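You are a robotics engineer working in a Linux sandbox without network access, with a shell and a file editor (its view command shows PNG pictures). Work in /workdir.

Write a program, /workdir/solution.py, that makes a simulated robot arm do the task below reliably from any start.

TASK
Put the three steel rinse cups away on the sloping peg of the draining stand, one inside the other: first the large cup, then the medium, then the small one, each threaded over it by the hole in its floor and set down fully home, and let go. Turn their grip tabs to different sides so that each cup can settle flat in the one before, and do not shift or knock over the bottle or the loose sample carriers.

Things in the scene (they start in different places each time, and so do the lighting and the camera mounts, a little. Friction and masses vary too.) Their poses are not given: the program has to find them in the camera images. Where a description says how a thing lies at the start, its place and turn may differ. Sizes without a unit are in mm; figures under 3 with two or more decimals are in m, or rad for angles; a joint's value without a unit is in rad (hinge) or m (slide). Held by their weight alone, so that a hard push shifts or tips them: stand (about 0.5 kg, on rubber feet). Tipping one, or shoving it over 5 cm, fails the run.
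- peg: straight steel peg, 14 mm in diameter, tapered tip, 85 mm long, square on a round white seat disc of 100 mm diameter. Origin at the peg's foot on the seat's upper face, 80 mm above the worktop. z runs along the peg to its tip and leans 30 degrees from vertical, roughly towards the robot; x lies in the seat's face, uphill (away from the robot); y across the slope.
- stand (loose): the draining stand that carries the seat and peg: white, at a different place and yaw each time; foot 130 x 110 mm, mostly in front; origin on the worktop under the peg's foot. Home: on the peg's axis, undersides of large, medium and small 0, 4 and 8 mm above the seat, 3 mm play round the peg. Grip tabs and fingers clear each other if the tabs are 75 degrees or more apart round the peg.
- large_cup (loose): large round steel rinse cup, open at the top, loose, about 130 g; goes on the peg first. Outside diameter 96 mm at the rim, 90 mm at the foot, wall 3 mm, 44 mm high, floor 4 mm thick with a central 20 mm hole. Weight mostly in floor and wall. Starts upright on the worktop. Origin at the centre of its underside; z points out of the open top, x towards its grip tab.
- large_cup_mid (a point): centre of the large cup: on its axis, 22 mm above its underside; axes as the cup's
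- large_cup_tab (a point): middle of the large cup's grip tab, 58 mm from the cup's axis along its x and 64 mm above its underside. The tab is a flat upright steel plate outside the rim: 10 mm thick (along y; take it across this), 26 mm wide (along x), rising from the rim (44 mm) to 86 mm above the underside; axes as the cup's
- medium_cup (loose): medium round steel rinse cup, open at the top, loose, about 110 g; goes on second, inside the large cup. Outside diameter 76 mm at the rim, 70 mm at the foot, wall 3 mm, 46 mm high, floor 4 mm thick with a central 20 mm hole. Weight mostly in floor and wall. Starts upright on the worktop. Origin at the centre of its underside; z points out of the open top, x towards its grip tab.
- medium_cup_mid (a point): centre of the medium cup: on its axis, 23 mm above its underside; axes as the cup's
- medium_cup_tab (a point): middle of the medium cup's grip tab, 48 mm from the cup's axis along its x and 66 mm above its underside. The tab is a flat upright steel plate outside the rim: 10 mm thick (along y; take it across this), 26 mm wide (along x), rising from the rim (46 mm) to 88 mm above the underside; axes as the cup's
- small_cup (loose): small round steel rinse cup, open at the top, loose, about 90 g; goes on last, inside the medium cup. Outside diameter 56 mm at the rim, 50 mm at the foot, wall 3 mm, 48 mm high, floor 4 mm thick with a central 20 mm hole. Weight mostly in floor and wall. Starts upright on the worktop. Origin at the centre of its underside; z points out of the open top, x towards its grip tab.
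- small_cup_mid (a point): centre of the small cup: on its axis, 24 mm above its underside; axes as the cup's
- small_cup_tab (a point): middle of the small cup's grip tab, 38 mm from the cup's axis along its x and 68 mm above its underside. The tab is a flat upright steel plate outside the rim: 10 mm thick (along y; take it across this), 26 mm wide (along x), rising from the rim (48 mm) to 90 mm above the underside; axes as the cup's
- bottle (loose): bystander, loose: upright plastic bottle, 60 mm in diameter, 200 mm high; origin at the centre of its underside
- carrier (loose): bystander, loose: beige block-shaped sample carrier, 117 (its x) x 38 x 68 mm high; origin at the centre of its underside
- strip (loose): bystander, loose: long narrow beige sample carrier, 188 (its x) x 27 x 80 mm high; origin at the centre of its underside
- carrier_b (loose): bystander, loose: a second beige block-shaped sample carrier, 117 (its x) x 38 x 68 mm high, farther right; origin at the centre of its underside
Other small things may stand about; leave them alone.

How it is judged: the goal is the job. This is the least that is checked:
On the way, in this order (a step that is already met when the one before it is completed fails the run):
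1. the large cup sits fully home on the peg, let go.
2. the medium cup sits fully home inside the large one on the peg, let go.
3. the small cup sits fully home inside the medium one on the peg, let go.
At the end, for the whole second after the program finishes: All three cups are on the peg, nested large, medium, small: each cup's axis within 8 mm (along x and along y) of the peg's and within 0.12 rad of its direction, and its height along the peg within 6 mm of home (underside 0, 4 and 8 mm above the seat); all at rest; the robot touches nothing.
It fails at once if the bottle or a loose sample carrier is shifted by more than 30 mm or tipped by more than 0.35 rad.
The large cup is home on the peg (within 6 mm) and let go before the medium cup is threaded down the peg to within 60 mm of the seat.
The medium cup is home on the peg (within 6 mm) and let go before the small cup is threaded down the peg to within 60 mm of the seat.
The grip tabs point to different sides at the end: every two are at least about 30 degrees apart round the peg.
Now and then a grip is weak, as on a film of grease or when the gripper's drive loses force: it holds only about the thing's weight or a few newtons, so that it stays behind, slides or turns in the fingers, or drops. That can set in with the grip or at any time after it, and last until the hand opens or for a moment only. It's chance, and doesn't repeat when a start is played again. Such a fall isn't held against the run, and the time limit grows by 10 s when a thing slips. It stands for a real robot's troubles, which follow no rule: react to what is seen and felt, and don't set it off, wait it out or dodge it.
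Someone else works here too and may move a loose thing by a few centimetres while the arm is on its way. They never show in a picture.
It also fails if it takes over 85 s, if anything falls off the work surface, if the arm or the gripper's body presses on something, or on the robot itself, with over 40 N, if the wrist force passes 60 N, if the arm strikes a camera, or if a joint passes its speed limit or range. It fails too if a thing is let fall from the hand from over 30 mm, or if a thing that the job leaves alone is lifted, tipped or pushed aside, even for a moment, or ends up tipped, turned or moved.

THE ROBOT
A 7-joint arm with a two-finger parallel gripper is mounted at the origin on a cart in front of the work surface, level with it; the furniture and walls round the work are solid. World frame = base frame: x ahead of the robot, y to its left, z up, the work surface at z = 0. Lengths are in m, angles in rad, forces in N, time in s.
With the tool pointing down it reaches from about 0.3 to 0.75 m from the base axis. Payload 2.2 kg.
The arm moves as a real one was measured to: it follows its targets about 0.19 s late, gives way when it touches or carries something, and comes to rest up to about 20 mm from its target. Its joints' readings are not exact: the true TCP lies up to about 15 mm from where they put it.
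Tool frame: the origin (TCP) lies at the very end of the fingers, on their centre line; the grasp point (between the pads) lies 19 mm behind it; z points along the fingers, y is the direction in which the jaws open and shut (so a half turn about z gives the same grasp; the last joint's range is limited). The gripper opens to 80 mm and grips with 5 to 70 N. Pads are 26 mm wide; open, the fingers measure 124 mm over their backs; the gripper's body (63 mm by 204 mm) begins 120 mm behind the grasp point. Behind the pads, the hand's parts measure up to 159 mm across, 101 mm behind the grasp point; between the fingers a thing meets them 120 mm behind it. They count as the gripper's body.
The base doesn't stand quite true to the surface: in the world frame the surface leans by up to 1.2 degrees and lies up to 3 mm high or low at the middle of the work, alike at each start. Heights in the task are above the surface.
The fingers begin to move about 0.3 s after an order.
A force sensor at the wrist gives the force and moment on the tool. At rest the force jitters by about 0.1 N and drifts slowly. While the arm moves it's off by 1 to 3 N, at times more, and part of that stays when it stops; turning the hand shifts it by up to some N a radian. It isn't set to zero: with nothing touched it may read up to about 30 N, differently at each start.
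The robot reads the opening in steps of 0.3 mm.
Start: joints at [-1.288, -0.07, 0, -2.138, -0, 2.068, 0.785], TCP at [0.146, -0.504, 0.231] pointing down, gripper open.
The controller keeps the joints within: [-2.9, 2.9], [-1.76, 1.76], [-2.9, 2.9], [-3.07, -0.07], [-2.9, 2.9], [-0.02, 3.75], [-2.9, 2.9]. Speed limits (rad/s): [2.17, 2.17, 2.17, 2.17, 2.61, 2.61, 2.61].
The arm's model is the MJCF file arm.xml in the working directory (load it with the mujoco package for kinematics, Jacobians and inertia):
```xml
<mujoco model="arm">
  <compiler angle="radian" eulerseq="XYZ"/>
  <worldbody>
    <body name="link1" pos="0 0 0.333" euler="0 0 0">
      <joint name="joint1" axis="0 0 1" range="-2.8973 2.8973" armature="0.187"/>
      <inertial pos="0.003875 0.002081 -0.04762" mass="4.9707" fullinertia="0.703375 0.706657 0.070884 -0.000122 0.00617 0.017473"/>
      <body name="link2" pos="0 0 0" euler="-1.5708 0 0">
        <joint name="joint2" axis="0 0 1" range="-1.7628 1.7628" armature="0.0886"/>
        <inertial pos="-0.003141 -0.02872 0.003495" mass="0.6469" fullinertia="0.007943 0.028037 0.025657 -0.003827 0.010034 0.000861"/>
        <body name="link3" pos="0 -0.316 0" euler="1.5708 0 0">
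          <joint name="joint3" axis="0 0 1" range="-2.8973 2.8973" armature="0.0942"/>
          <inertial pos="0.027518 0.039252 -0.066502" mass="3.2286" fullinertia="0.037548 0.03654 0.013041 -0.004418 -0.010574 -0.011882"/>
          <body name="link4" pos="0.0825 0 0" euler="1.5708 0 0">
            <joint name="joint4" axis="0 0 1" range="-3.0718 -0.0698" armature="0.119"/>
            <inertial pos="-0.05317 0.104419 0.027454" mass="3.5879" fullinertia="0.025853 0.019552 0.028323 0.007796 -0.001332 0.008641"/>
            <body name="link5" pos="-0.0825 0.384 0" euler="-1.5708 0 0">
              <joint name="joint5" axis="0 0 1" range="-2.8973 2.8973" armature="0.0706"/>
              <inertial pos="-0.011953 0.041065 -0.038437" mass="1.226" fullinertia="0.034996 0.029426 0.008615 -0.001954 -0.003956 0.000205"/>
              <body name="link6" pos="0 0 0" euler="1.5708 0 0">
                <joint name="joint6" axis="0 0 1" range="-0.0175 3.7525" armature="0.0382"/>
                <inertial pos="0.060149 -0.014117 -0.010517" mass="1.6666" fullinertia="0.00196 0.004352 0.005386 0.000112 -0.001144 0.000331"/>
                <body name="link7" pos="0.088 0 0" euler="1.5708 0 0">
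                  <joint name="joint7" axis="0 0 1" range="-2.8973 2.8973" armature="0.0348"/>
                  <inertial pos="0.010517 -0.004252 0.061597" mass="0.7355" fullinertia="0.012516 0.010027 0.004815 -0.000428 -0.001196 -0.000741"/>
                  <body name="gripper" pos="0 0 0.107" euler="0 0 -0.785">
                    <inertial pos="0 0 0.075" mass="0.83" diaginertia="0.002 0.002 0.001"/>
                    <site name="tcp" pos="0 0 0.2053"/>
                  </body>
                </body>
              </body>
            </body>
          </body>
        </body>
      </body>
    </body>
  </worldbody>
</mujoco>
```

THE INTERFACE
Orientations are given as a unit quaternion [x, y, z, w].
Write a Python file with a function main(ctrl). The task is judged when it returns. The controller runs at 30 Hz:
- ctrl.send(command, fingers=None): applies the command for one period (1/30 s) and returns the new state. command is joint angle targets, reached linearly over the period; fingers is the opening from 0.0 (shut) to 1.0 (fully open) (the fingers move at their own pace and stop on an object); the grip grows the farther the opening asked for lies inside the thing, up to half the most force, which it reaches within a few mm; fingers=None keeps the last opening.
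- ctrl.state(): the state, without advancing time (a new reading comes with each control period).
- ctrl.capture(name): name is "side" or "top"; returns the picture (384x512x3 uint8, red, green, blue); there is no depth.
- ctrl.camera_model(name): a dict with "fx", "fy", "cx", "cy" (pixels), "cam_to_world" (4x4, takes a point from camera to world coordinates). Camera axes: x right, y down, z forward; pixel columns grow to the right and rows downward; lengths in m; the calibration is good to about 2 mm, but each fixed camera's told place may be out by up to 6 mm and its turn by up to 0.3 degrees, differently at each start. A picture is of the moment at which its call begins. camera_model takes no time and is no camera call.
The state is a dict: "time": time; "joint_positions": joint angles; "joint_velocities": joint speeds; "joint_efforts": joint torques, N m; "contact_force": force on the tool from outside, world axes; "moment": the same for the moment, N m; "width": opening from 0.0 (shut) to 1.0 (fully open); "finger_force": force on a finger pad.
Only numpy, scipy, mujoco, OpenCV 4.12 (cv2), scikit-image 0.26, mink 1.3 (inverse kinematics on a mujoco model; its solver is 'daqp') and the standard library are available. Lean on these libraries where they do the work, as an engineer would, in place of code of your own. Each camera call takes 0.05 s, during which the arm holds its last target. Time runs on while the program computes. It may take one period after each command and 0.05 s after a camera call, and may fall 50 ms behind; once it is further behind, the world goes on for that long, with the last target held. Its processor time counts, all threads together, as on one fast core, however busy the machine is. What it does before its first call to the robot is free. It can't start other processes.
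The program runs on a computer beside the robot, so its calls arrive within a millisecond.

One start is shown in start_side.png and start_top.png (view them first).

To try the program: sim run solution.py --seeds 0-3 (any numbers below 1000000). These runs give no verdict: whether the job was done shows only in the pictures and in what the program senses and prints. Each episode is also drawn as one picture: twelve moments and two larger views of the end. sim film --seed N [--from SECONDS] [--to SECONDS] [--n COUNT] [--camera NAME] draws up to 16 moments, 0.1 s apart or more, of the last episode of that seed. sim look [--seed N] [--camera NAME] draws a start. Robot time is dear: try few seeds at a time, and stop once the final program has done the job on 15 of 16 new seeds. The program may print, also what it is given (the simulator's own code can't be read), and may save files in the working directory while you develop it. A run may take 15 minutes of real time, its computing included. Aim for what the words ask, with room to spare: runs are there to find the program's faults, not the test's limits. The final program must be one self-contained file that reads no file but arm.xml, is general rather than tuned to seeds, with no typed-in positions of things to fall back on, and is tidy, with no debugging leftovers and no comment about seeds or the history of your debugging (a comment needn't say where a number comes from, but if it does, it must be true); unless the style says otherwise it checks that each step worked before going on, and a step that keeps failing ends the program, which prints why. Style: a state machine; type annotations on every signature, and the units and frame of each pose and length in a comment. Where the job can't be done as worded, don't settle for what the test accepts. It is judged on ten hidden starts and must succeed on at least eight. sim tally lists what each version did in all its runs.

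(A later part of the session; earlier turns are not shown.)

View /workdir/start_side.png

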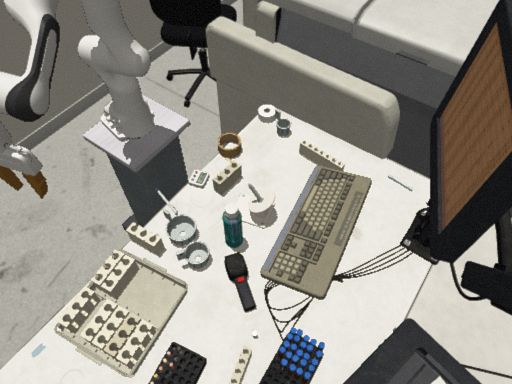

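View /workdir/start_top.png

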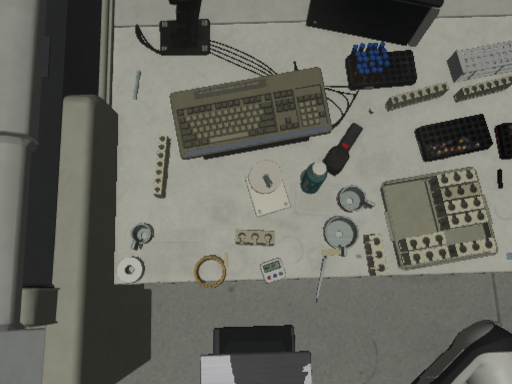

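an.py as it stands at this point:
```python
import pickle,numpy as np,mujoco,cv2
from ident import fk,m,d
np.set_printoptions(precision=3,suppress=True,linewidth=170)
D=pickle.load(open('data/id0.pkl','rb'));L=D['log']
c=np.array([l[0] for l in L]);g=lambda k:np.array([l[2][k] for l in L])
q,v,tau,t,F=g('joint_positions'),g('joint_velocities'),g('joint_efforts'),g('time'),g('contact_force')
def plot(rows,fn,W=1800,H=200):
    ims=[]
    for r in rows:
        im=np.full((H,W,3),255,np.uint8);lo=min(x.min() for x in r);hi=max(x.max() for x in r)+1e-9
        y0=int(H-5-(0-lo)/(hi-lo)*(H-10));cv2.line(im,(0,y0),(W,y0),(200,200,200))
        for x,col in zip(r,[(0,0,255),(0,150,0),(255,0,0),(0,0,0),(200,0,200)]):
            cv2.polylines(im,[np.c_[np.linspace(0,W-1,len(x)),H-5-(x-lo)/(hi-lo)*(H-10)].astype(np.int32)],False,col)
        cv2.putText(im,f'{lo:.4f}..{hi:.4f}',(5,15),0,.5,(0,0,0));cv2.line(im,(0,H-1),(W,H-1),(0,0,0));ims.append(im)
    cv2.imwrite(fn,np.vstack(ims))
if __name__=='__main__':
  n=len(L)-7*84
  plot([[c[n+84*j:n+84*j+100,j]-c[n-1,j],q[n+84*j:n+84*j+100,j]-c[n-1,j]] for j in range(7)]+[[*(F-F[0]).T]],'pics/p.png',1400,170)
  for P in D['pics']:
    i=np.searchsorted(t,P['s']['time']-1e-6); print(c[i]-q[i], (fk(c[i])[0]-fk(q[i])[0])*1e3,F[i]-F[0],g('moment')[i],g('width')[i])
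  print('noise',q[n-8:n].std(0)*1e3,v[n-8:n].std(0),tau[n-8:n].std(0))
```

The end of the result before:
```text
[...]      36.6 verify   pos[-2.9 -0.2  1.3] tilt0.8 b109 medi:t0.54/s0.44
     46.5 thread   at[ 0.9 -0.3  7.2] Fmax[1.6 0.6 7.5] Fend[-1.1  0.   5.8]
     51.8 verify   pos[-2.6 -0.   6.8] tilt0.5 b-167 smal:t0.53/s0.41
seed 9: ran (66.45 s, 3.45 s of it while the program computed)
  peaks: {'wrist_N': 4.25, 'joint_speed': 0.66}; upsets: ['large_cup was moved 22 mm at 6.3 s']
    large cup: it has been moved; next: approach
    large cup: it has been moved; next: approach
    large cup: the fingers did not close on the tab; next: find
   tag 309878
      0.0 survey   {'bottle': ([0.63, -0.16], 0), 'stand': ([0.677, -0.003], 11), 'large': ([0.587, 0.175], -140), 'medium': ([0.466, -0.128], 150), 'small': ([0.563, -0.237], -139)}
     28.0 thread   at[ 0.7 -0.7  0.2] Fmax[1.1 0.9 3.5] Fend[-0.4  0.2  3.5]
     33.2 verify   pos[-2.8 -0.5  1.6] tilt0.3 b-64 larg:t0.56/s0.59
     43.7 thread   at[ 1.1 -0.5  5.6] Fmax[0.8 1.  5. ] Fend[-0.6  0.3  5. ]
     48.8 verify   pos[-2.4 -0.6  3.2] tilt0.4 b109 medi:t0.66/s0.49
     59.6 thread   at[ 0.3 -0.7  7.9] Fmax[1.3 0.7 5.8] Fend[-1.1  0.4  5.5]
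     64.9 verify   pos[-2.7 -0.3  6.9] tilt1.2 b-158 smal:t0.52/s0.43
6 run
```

```bash
cd /workdir; cut -c1-220 data/r319987.txt; head -12 data/r309878.txt | cut -c1-200; grep align data/r337490.txt data/r312225.txt | cut -c1-170; python show.py 309878 0 16; cp pics/p.png pics/p2.png; python show.py 319987 22 70; cp pics/p.png pics/p3.png; cat > pl.py <<'E'
import sys,pickle
from an import plot,np,fk
R=pickle.load(open(f'data/r{sys.argv[1]}.pkl','rb'));t0,t1=map(float,sys.argv[2:4])
S=[z for z in R['steps'] if t0<z[2]['time']<t1];g=lambda k:np.array([z[2][k] for z in S])
peg=[p for p in R['pegs'] if p[0]<t1][-1][1][:3,:3]
P=np.array([fk(q)[0] for q in g('joint_positions')])@peg;W=np.array([fk(z[3])[0] for z in S])@peg;F=g('contact_force')@peg
plot([[*(P-P[0]).T],[*(W-P).T],[*(F-F[0]).T],[*(g('moment')-g('moment')[0]).T],[*g('joint_velocities').T[[0,2,4,6,1]]],[g('finger_force')]],'pics/p.png',1400,170)
E
python pl.py 319987 36.7 40
```

View /workdir/pics/p.png

View /workdir/pics/p2.png

View /workdir/pics/p3.png

```text
  0.0 survey   {'bottle': ([0.666, -0.18], 0), 'stand': ([0.574, 0.091], -4), 'large': ([0.599, -0.3], 148), 'medium': ([0.524, -0.192], -120), 'small': ([0.598, 0.239], -170)} 
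  1.2 calibrate  fing:t0.91/s0.93 fing:t0.91/s0.93
  4.5 approach d[ 2.1  1.6 -0.4  0.1  0.   0.8] grip[ 0.  11.5  0. ] fing:s0.92 larg:s0.63 larg:s0.63 larg:s0.60
  7.3 grasp     
  9.0 lift     q[-0.5 -0.  -0.  -2.  -0.   2.1  0.9] held[ 0.7  0.  -1.1 -0.3 -1.2 -0. ] larg:t0.95/s0.63 larg:t0.95/s0.62
 11.2 inspect  q[ 0.2 -0.8  0.  -2.7 -0.1  2.3  1.1] held[ 0.  -0.9 -0.3 -1.  -0.  -0. ] stand[-1.6 -1.1  2.8  0.3] fing:t0.87/s0.78 larg:t0.63/s0.44 larg:t0.63/s0.45 stan:t0.50/s0.67 stan:t0.51/s0.67
 13.1 align    q[ 0.2 -0.4 -0.1 -2.7  0.3  2.8 -1.3] held[-1.8 -1.2  1.5 -1.1  0.7 -0. ] b290 stand[-0.9 -0.2 -1.1 -0. ] larg:t0.70/s0.46 larg:t0.70/s0.46 stan:s0.69 stan:s0.69
 15.2 thread   at[ 0.9 -0.2 -2.7] Fmax[0.9 1.1 5.3] Fend[-0.7 -0.5  4.9] 
 19.1 release   
 20.6 verify   pos[-4.1  0.6  0.4] tilt0.4 b-3 larg:t0.67/s0.57
 20.8 approach d[ 1.7 -0.5 -0.4 -0.1 -0.3 -1.4] grip[0. 0. 0.] fing: medi:s0.59 medi:s0.58 medi:s0.56
 23.3 grasp     
 25.0 lift     q[-0.4  0.2  0.  -2.2  0.   2.4 -0.7] held[ 20.5   0.2  -9.4  -0.4 -13.1  -0.1] medi:s0.06 medi:s0.63
 25.9 put_down  medi:s0.63 medi:s0.64
 27.7 approach d[-0.4  0.4 -0.  -0.  -0.   0.2] grip[0. 0. 0.] fing: medi:s0.60 medi:s0.60 medi:s0.57
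 29.3 grasp     
 31.0 lift     q[-0.4 -0.   0.  -1.9  0.   1.9 -0.7] held[-0.4 -0.3  0.4 -0.2  1.1 -0. ] medi:s0.61 medi:s0.61
 33.2 inspect  q[ 0.2 -0.8  0.  -2.7 -0.1  2.3  1.1] held[ 0.9 -0.1 -0.  -0.3 -1.4  0. ] stand[ 0.2  0.  -0.3  0. ] fing:t0.81/s0.77 medi:t0.62/s0.33 medi:t0.62/s0.32 stan:t0.41/s0.49 stan:t0.41/s0.49
 35.3 align    q[ 0.1 -0.5  0.2 -2.9 -0.4  2.9  1.8] held[ 0.7  0.5 -0.5 -0.2 -1.8  0. ] b160 stand[-1.6  0.6 -2.1 -0.6] medi:t0.65/s0.47 medi:t0.66/s0.47 stan:t0.31/s0.43 stan:t0.30/s0.44
 36.7 thread   at[ 32.6   0.2 164.6] Fmax[2.2 1.5 6.1] Fend[-0.2  0.2 -0.1] 
 41.1 inspect  q[ 0.2 -0.8  0.  -2.7 -0.1  2.3  1.1] held[ 1.7  0.2 -0.6 -0.2 -2.   0. ] stand[-1.3  0.9 -2.7 -0.2] fing:t0.80/s0.77 medi:t0.59/s0.38 medi:t0.59/s0.38 stan:t0.43/s0.48 stan:t0.43/s0.49
 42.4 align    q[ 0.1 -0.5  0.2 -2.9 -0.4  2.9  1.9] held[ 1.4  0.7 -1.1  0.  -2.1  0. ] b160 stand[-0.1  0.3 -0.8 -0.4] medi:t0.64/s0.47 medi:t0.64/s0.48 stan:t0.33/s0.44 stan:t0.33/s0.44
 43.9 thread   at[ 33.7   0.2 166.5] Fmax[1.4 2.6 4.8] Fend[-0.6 -0.1 -0. ] 
 48.3 inspect  q[ 0.2 -0.8  0.  -2.7 -0.1  2.3  1.1] held[ 2.3  0.4 -1.  -0.  -2.1  0. ] stand[-0.3 -0.2 -0.5 -0.2] fing:t0.79/s0.77 medi:t0.61/s0.33 medi:t0.61/s0.33 stan:t0.44/s0.48 stan:t0.44/s0.48
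 49.7 align    q[ 0.1 -0.5  0.2 -2.9 -0.4  2.9  1.9] held[ 1.8  0.9 -1.2  0.1 -2.2  0. ] b160 stand[-0.2 -0.1 -0.5 -0.7] medi:t0.64/s0.47 medi:t0.65/s0.48 stan:t0.34/s0.42 stan:t0.34/s0.43
 51.2 thread   at[-0.3  0.1  3.9] Fmax[2.3 0.8 7.8] Fend[-1.7 -0.7  5.9] 
 54.8 release   
 56.7 verify   pos[-1.3 -2.   5.1] tilt1.0 b156 medi:t0.52/s0.35
 56.9 approach d[ 1.2  0.  -0.7 -0.2 -0.  -0.6] grip[-35.8  -0.  176.4] fing:s0.88 smal:s0.71 smal:s0.71 smal:s0.61
 61.1 grasp     
 62.9 lift     q[ 0.3  0.7  0.  -1.4  0.1  1.7 -2.2] held[ 3.3  0.9 -2.  -0.2 -0.8 -0. ] smal:s0.65 smal:s0.63
 63.8 lift     q[ 0.3  0.6  0.  -1.   0.1  1.2 -2.2] held[ 4.4  1.2 -2.8 -0.2 -1.7  0. ] smal:s0.63 smal:s0.64
  0.0 survey   {'bottle': ([0.63, -0.16], 0), 'stand': ([0.677, -0.003], 11), 'large': ([0.587, 0.175], -140), 'medium': ([0.466, -0.128], 150), 'small': ([0.563, -0.237], -139)} 
  1.1 calibrate  fing:t0.93/s0.92 fing:t0.93/s0.91
  4.5 approach d[23.4 -4.   1.  -0.1  0.9  0.4] grip[0. 0. 0.] fing:s0.80 larg:s0.14 larg:s0.62 larg:s0.56
  7.1 approach d[ -0.1  -0.1  -0.    0.   -0.  -32.3] grip[0. 0. 0.] fing:s0.81 larg:s0.65 larg:s0.65 larg:s0.60
  8.1 approach d[-0.6 -0.8 -1.8  0.  -0.1 -2. ] grip[0. 0. 0.] fing:s0.82 larg:s0.64 larg:s0.64 larg:s0.56
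 11.5 grasp     
 14.1 find     {'medium': ([0.466, -0.128], 150), 'small': ([0.563, -0.237], -139), 'bottle': ([0.626, -0.164], 0), 'stand': ([0.677, -0.003], 11), 'large': ([0.568, 0.162], -131)} 
 17.8 approach d[-0.5 -0.2 -0.7 -0.  -0.   0.7] grip[0. 0. 0.] fing:s0.83 larg:s0.65 larg:s0.65 larg:s0.60
 20.3 grasp     
 22.0 lift     q[ 0.2 -0.1  0.  -2.   0.   1.9  0.1] held[ 5.3  0.7 -3.7 -0.2 -3.2 -0. ] larg:s0.65 larg:s0.66
 24.2 inspect  q[-0.  -0.5  0.  -2.5  0.   2.4  0.8] held[ 6.8 -0.1 -7.3 -0.5 -6.1 -0. ] stand[-1.   0.1 -0.5  0.6] fing:t0.89/s0.83 larg:t0.80/s0.55 larg:t0.80/s0.54 stan:t0.51/s0.71 stan:t0.53/s0.71
 25.6 align    q[-0.2 -0.  -0.  -2.3  0.6  2.6 -2. ] held[ 6.  -0.6 -6.5 -0.6 -5.5 -0. ] b290 stand[ 0.1  0.9 -0.7  0.5] larg:t0.57/s0.65 larg:t0.58/s0.66 stan:t0.33/s0.68 stan:t0.32/s0.68
data/r337490.txt: 13.7 align    q[-0.  -0.3  0.1 -2.6 -0.3  2.8 -0.7] held[ 1.1 -0.6  2.  -0.1  0.5  0. ] b290 stand[ 0.5  0.6 -1.   0.5] larg:t0.78/s0.70 larg:t0.77/s0.7
data/r337490.txt: 29.2 align    q[ 0.1 -0.3  0.2 -2.7 -0.5  2.8  2.2] held[-0.7  0.3  1.4  0.1  0.1 -0. ] b150 stand[-1.6  0.4 -1.4 -0.9] medi:t0.73/s0.61 medi:t0.73/s0.6
data/r337490.txt: 46.3 align    q[ 0.  -0.3  0.1 -2.7 -0.4  2.8 -2.5] held[-1.9 -0.4  3.3 -0.4  3.2  0. ] b230 stand[-1.7  0.5 -0.1 -0.2] smal:t0.61/s0.64 smal:t0.61/s0.6
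data/r312225.txt: 12.4 align    q[-0.  -0.2  0.1 -2.6 -0.4  2.8 -0.6] held[-2.2  0.2  4.3  0.5  2.5  0. ] b290 stand[-0.1 -0.  -0.2  1.7] larg:s0.65 larg:s0.66 stan:t0.20
data/r312225.txt: 28.2 align    q[ 0.1 -0.2  0.1 -2.6 -0.5  2.8  2.4] held[-1.   0.2  0.4 -0.   0.1  0. ] b140 stand[-0.9  0.9 -0.8 -0.6] medi:t0.71/s0.57 medi:t0.71/s0.5
data/r312225.txt: 44.7 align    q[ 0.1 -0.2  0.1 -2.5 -0.5  2.7 -2.5] held[ 1.6  0.1  3.5  0.3 -0.7 -0. ] b50 stand[-1.2  0.   0.9  0.4] smal:s0.61 smal:s0.61 stan:t0.49/
```

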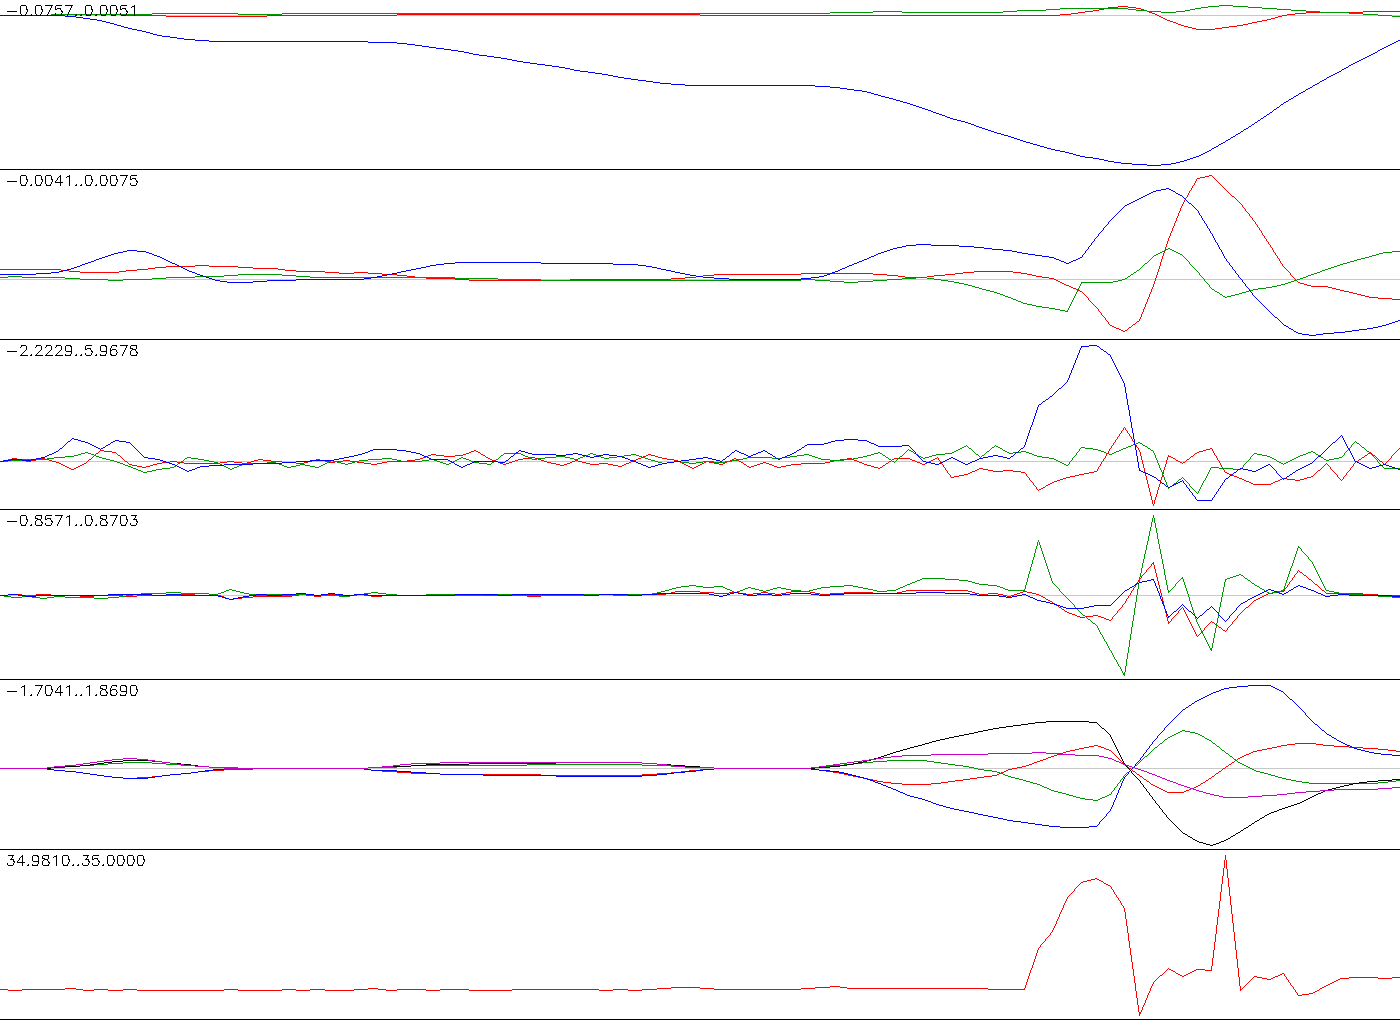

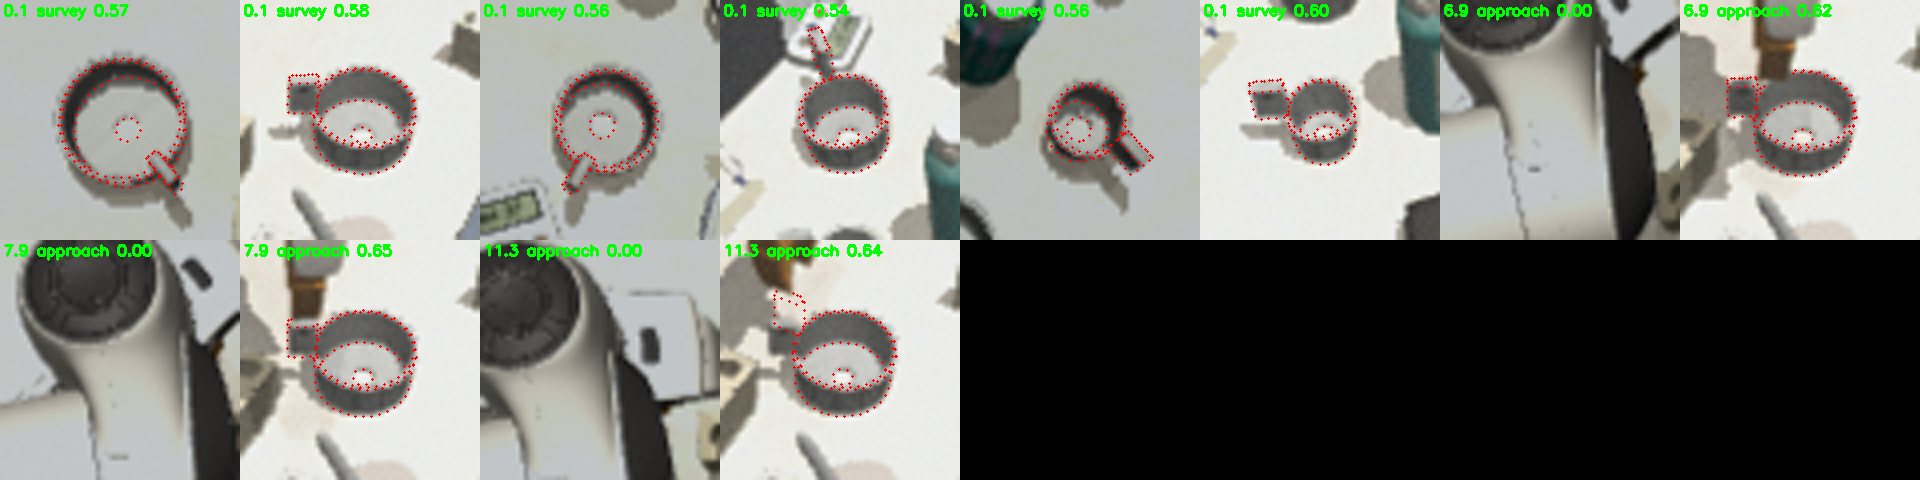

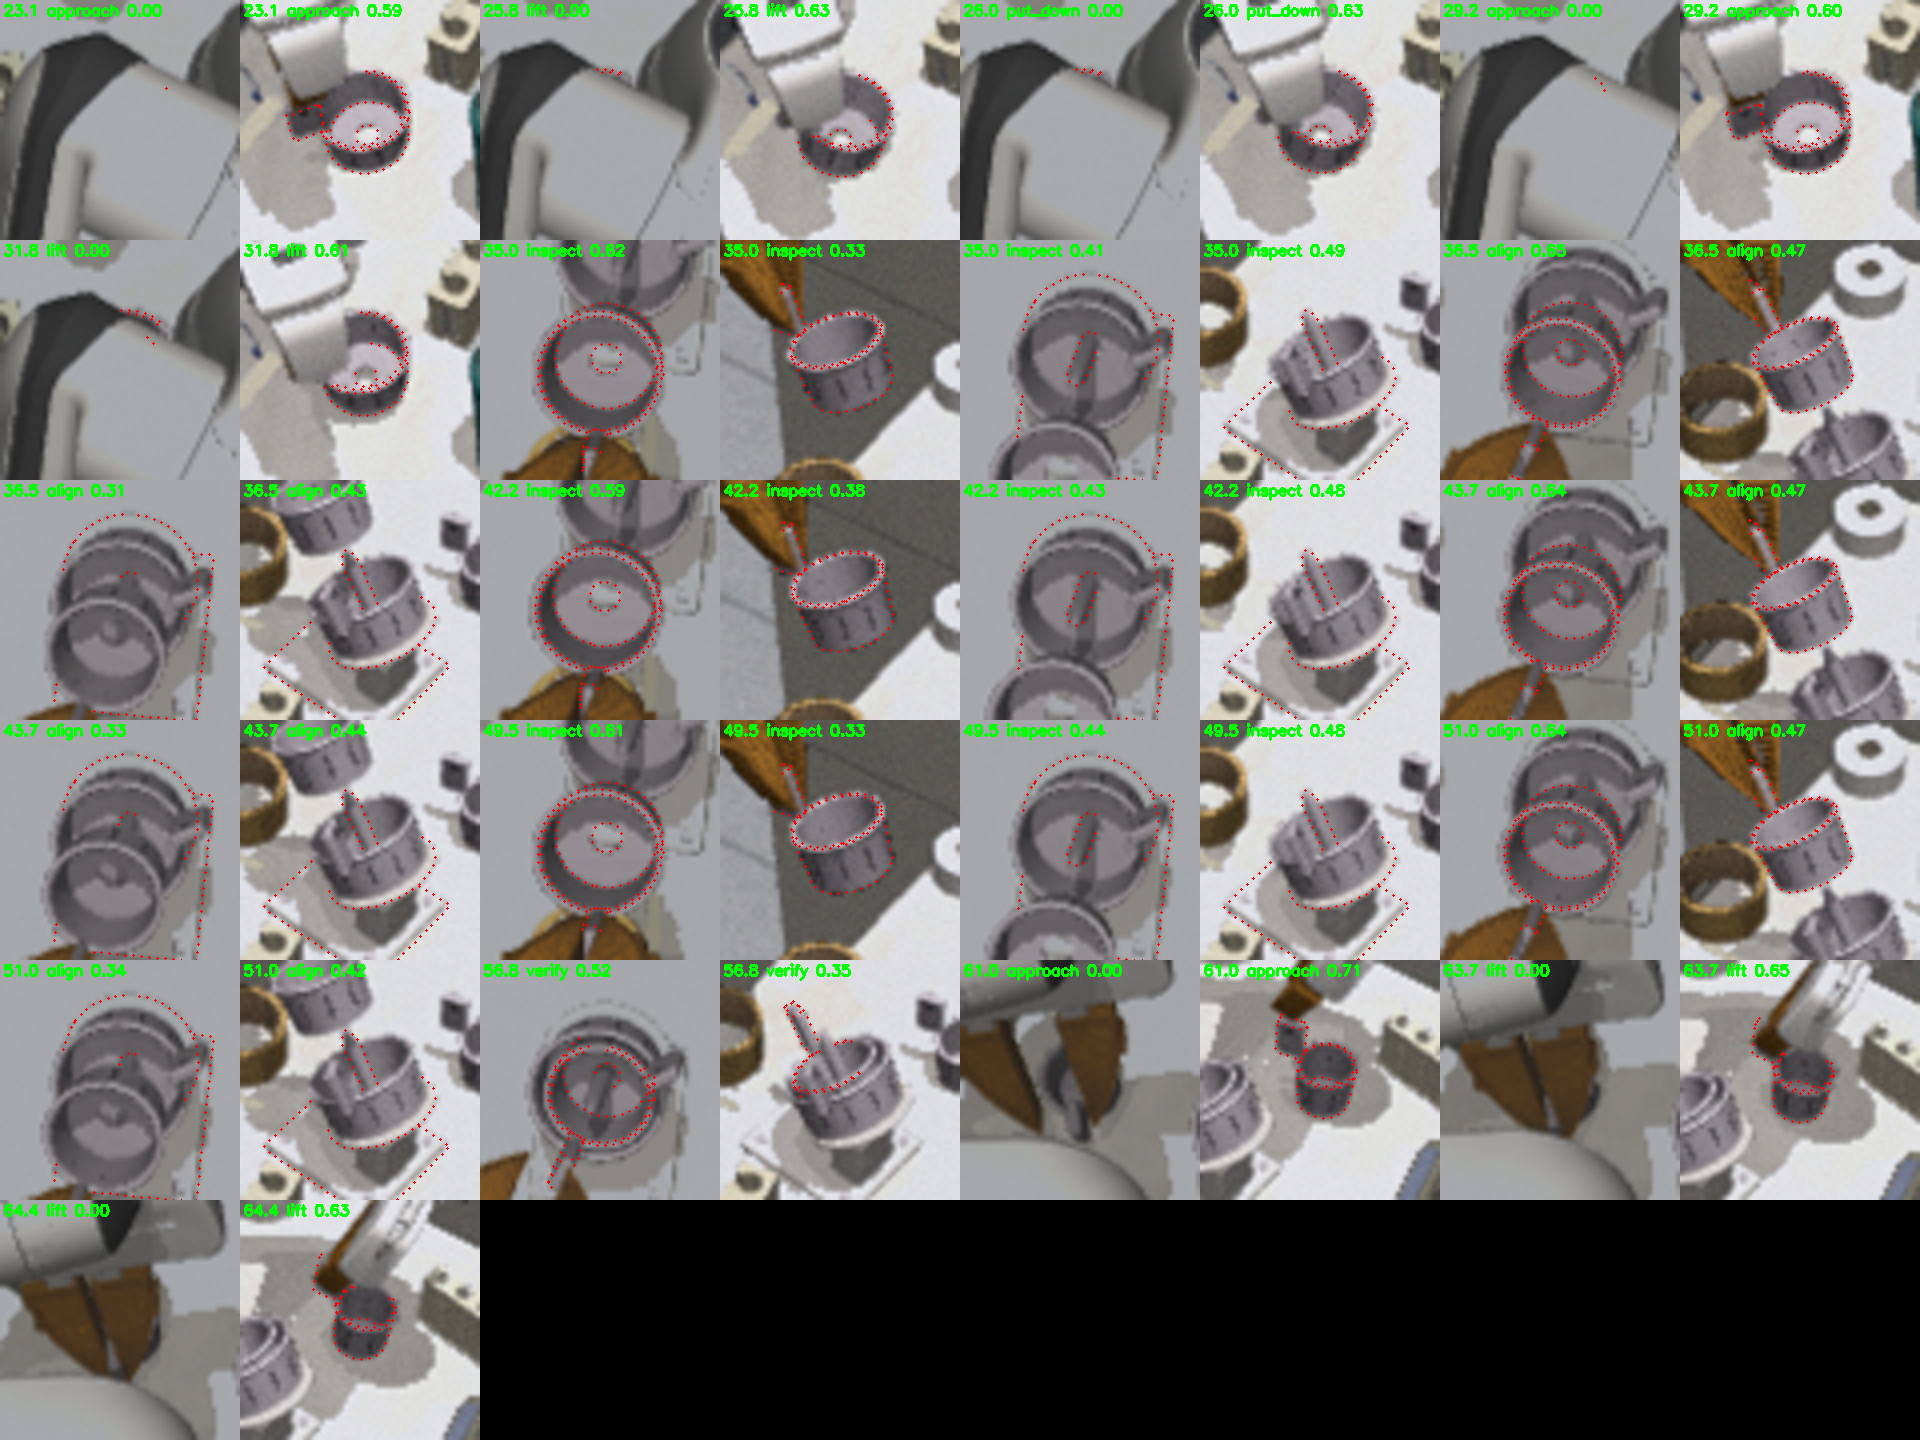

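```bash
cd /workdir; cat > t10.py <<'E'
exec(open('t6.py').read().split('for x in')[0])
import pickle
R=pickle.load(open('data/r319987.pkl','rb'));A.calibration.errors=R['fits'][-1]['cal']
at=lambda t:[z for z in R['steps'] if z[2]['time']<t][-1][3]
t,peg,held=R['pegs'][1]
for b in range(80,280,20):
    A.goal=at(35.3);T=[peg@pose_of((0,0,h),(0,0,np.radians(b)))@np.linalg.inv(held) for h in np.linspace(.107,-.003,4)]
    P=A.route(T[:1]);Q=None if P is None else A.plan(T,P[-1],.12);print(b,None if P is None else P[-1],None if Q is None else np.abs(np.diff(Q,axis=0)).max(1))
for t in np.arange(51.2,55,.4):print(at(t))
A.goal=at(56.9);q=A.goal;print('start',q)
tool=pose_of((.598,.239,.19),(0,0,np.radians(-170)))@CUPS[2].grasp
for T in line(A.tool(q),tool): r=A.solve(T,q,.06);q=A._solver.q.copy();print(r is not None,q)
E
python t10.py
```

```text
80 None None
100 None None
120 [ 0.15 -0.44  0.19 -2.76 -0.46  2.79  2.64] None
140 [ 0.12 -0.49  0.21 -2.82 -0.43  2.83  2.26] None
160 [ 0.09 -0.53  0.22 -2.88 -0.37  2.87  1.84] [0.   0.15 0.49 0.41]
180 [ 0.07 -0.56  0.2  -2.92 -0.31  2.9   1.39] [0.   0.15 0.34 0.7 ]
200 [ 0.06 -0.57  0.16 -2.94 -0.24  2.92  0.94] [0.   0.16 0.3  0.68]
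220 [ 0.05 -0.57  0.12 -2.93 -0.19  2.91  0.49] [0.   0.16 0.23 0.67]
240 [ 0.05 -0.55  0.09 -2.9  -0.14  2.9   0.06] [0.   0.15 0.15 0.6 ]
260 [ 0.05 -0.52  0.06 -2.85 -0.11  2.87 -0.35] [0.   0.15 0.15 0.49]
[ 0.08 -0.53  0.23 -2.89 -0.39  2.89  1.86]
[ 0.04 -0.5   0.25 -2.89 -0.41  2.92  1.88]
[ 0.02 -0.48  0.26 -2.89 -0.42  2.95  1.89]
[-0.   -0.46  0.28 -2.89 -0.44  2.97  1.9 ]
[-0.07 -0.4   0.32 -2.87 -0.51  3.01  1.95]
[-0.09 -0.39  0.33 -2.87 -0.52  3.02  1.96]
[-0.18 -0.29  0.37 -2.81 -0.8   3.07  2.19]
[ 0.04 -0.13  0.09 -2.69 -1.3   3.03  2.6 ]
[ 0.06 -0.1   0.06 -2.66 -1.38  3.03  2.67]
[ 0.08 -0.07  0.04 -2.64 -1.42  3.03  2.71]
start [ 0.15 -0.57  0.16 -2.79 -0.32  2.74  1.77]
True [ 0.27 -0.4   0.07 -2.6  -0.21  2.58  1.55]
True [ 0.34 -0.23  0.02 -2.37 -0.12  2.41  1.34]
True [ 0.37 -0.05  0.   -2.11 -0.04  2.2   1.15]
True [ 0.39  0.16  0.   -1.81 -0.    1.97  1.  ]
```

```bash
cd /workdir; cat > t11.py <<'E'
src=open('rep.py').read().split('def trial')[0];exec(src)
exec(open('src/d_job.py').read())
r=np.random.default_rng(0);cases=[]
for i in range(70):
    cup=CUPS[i%3];cases.append((r.uniform(.565,.68),r.uniform(-.08,.11),r.uniform(-.33,.33),cup,Job.BEARINGS[cup.name]+r.uniform(-.3,.3)))
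for mode,cap in[('post',1.3),('post',.5),('stay',1.3),('stay',.5),('all',1.3),('all',.5)]:
    out=[]
    for k,(x,y,yaw,cup,b) in enumerate(cases):
        R=Rep(k);A=Arm(R,Calibration({}));peg=pose_of((x,y,0),(0,0,yaw))@PEG_IN_STAND
        A.goal=A.route([pose_of((max(x-.115,.45),y,.255),(0,-.36,0))@pose_of(turn=(0,0,np.pi))@cup.grasp])[-1]
        T=lambda h:peg@pose_of((0,0,h),(0,0,b))@cup.grasp
        P=A.route([T(.107)])
        if P is None: continue
        q=P[-1];R.d.qpos[:]=q;R.c=q.copy();R.buf=[q.copy()]*45;A.goal=q;A._target=q.copy();A.state=R.state();A.hold(1)
        if mode=='all': A._posture.set_cost(np.array([.3,0,.3,0,.2,0,0]))
        path=[q]
        for h in np.linspace(.107,0,9)[1:]:
            if mode!='post': A._posture.set_target(path[-1])
            s=A.solve(T(h),path[-1],.06)
            if s is None: break
            path.append(s)
        if len(path)<9: out.append([np.nan]*3);continue
        A.TOP_SPEED=np.full(7,cap);E=[];t=R.d.time
        A.follow(np.array(path),.07,lambda:E.append(np.linalg.norm((np.linalg.inv(peg)@A.tool()@np.linalg.inv(cup.grasp))[:2,3])))
        out.append([max(E)*1e3,np.abs(np.diff(path,axis=0)).sum(0).max(),R.d.time-t])
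    out=np.array(out);print(mode,cap,len(out),np.isnan(out[:,0]).sum(),*np.nanpercentile(out,[50,90,100],axis=0).T)
E
OMP_NUM_THREADS=1 python t11.py
```

```text
post 1.3 66 2 [1.63 2.25 3.01] [0.38 0.83 0.92] [1.93 1.97 2.07]
post 0.5 66 2 [1.61 2.36 4.05] [0.38 0.83 0.92] [1.93 2.56 2.87]
stay 1.3 66 2 [1.55 2.06 2.94] [0.47 0.78 0.84] [1.93 1.97 2.03]
stay 0.5 66 2 [1.54 2.23 3.  ] [0.47 0.78 0.84] [1.93 2.46 2.63]
all 1.3 66 2 [1.55 2.09 3.07] [0.45 0.83 0.91] [1.93 1.93 2.07]
all 0.5 66 2 [1.54 2.27 3.08] [0.45 0.83 0.91] [1.93 2.46 2.7 ]
```

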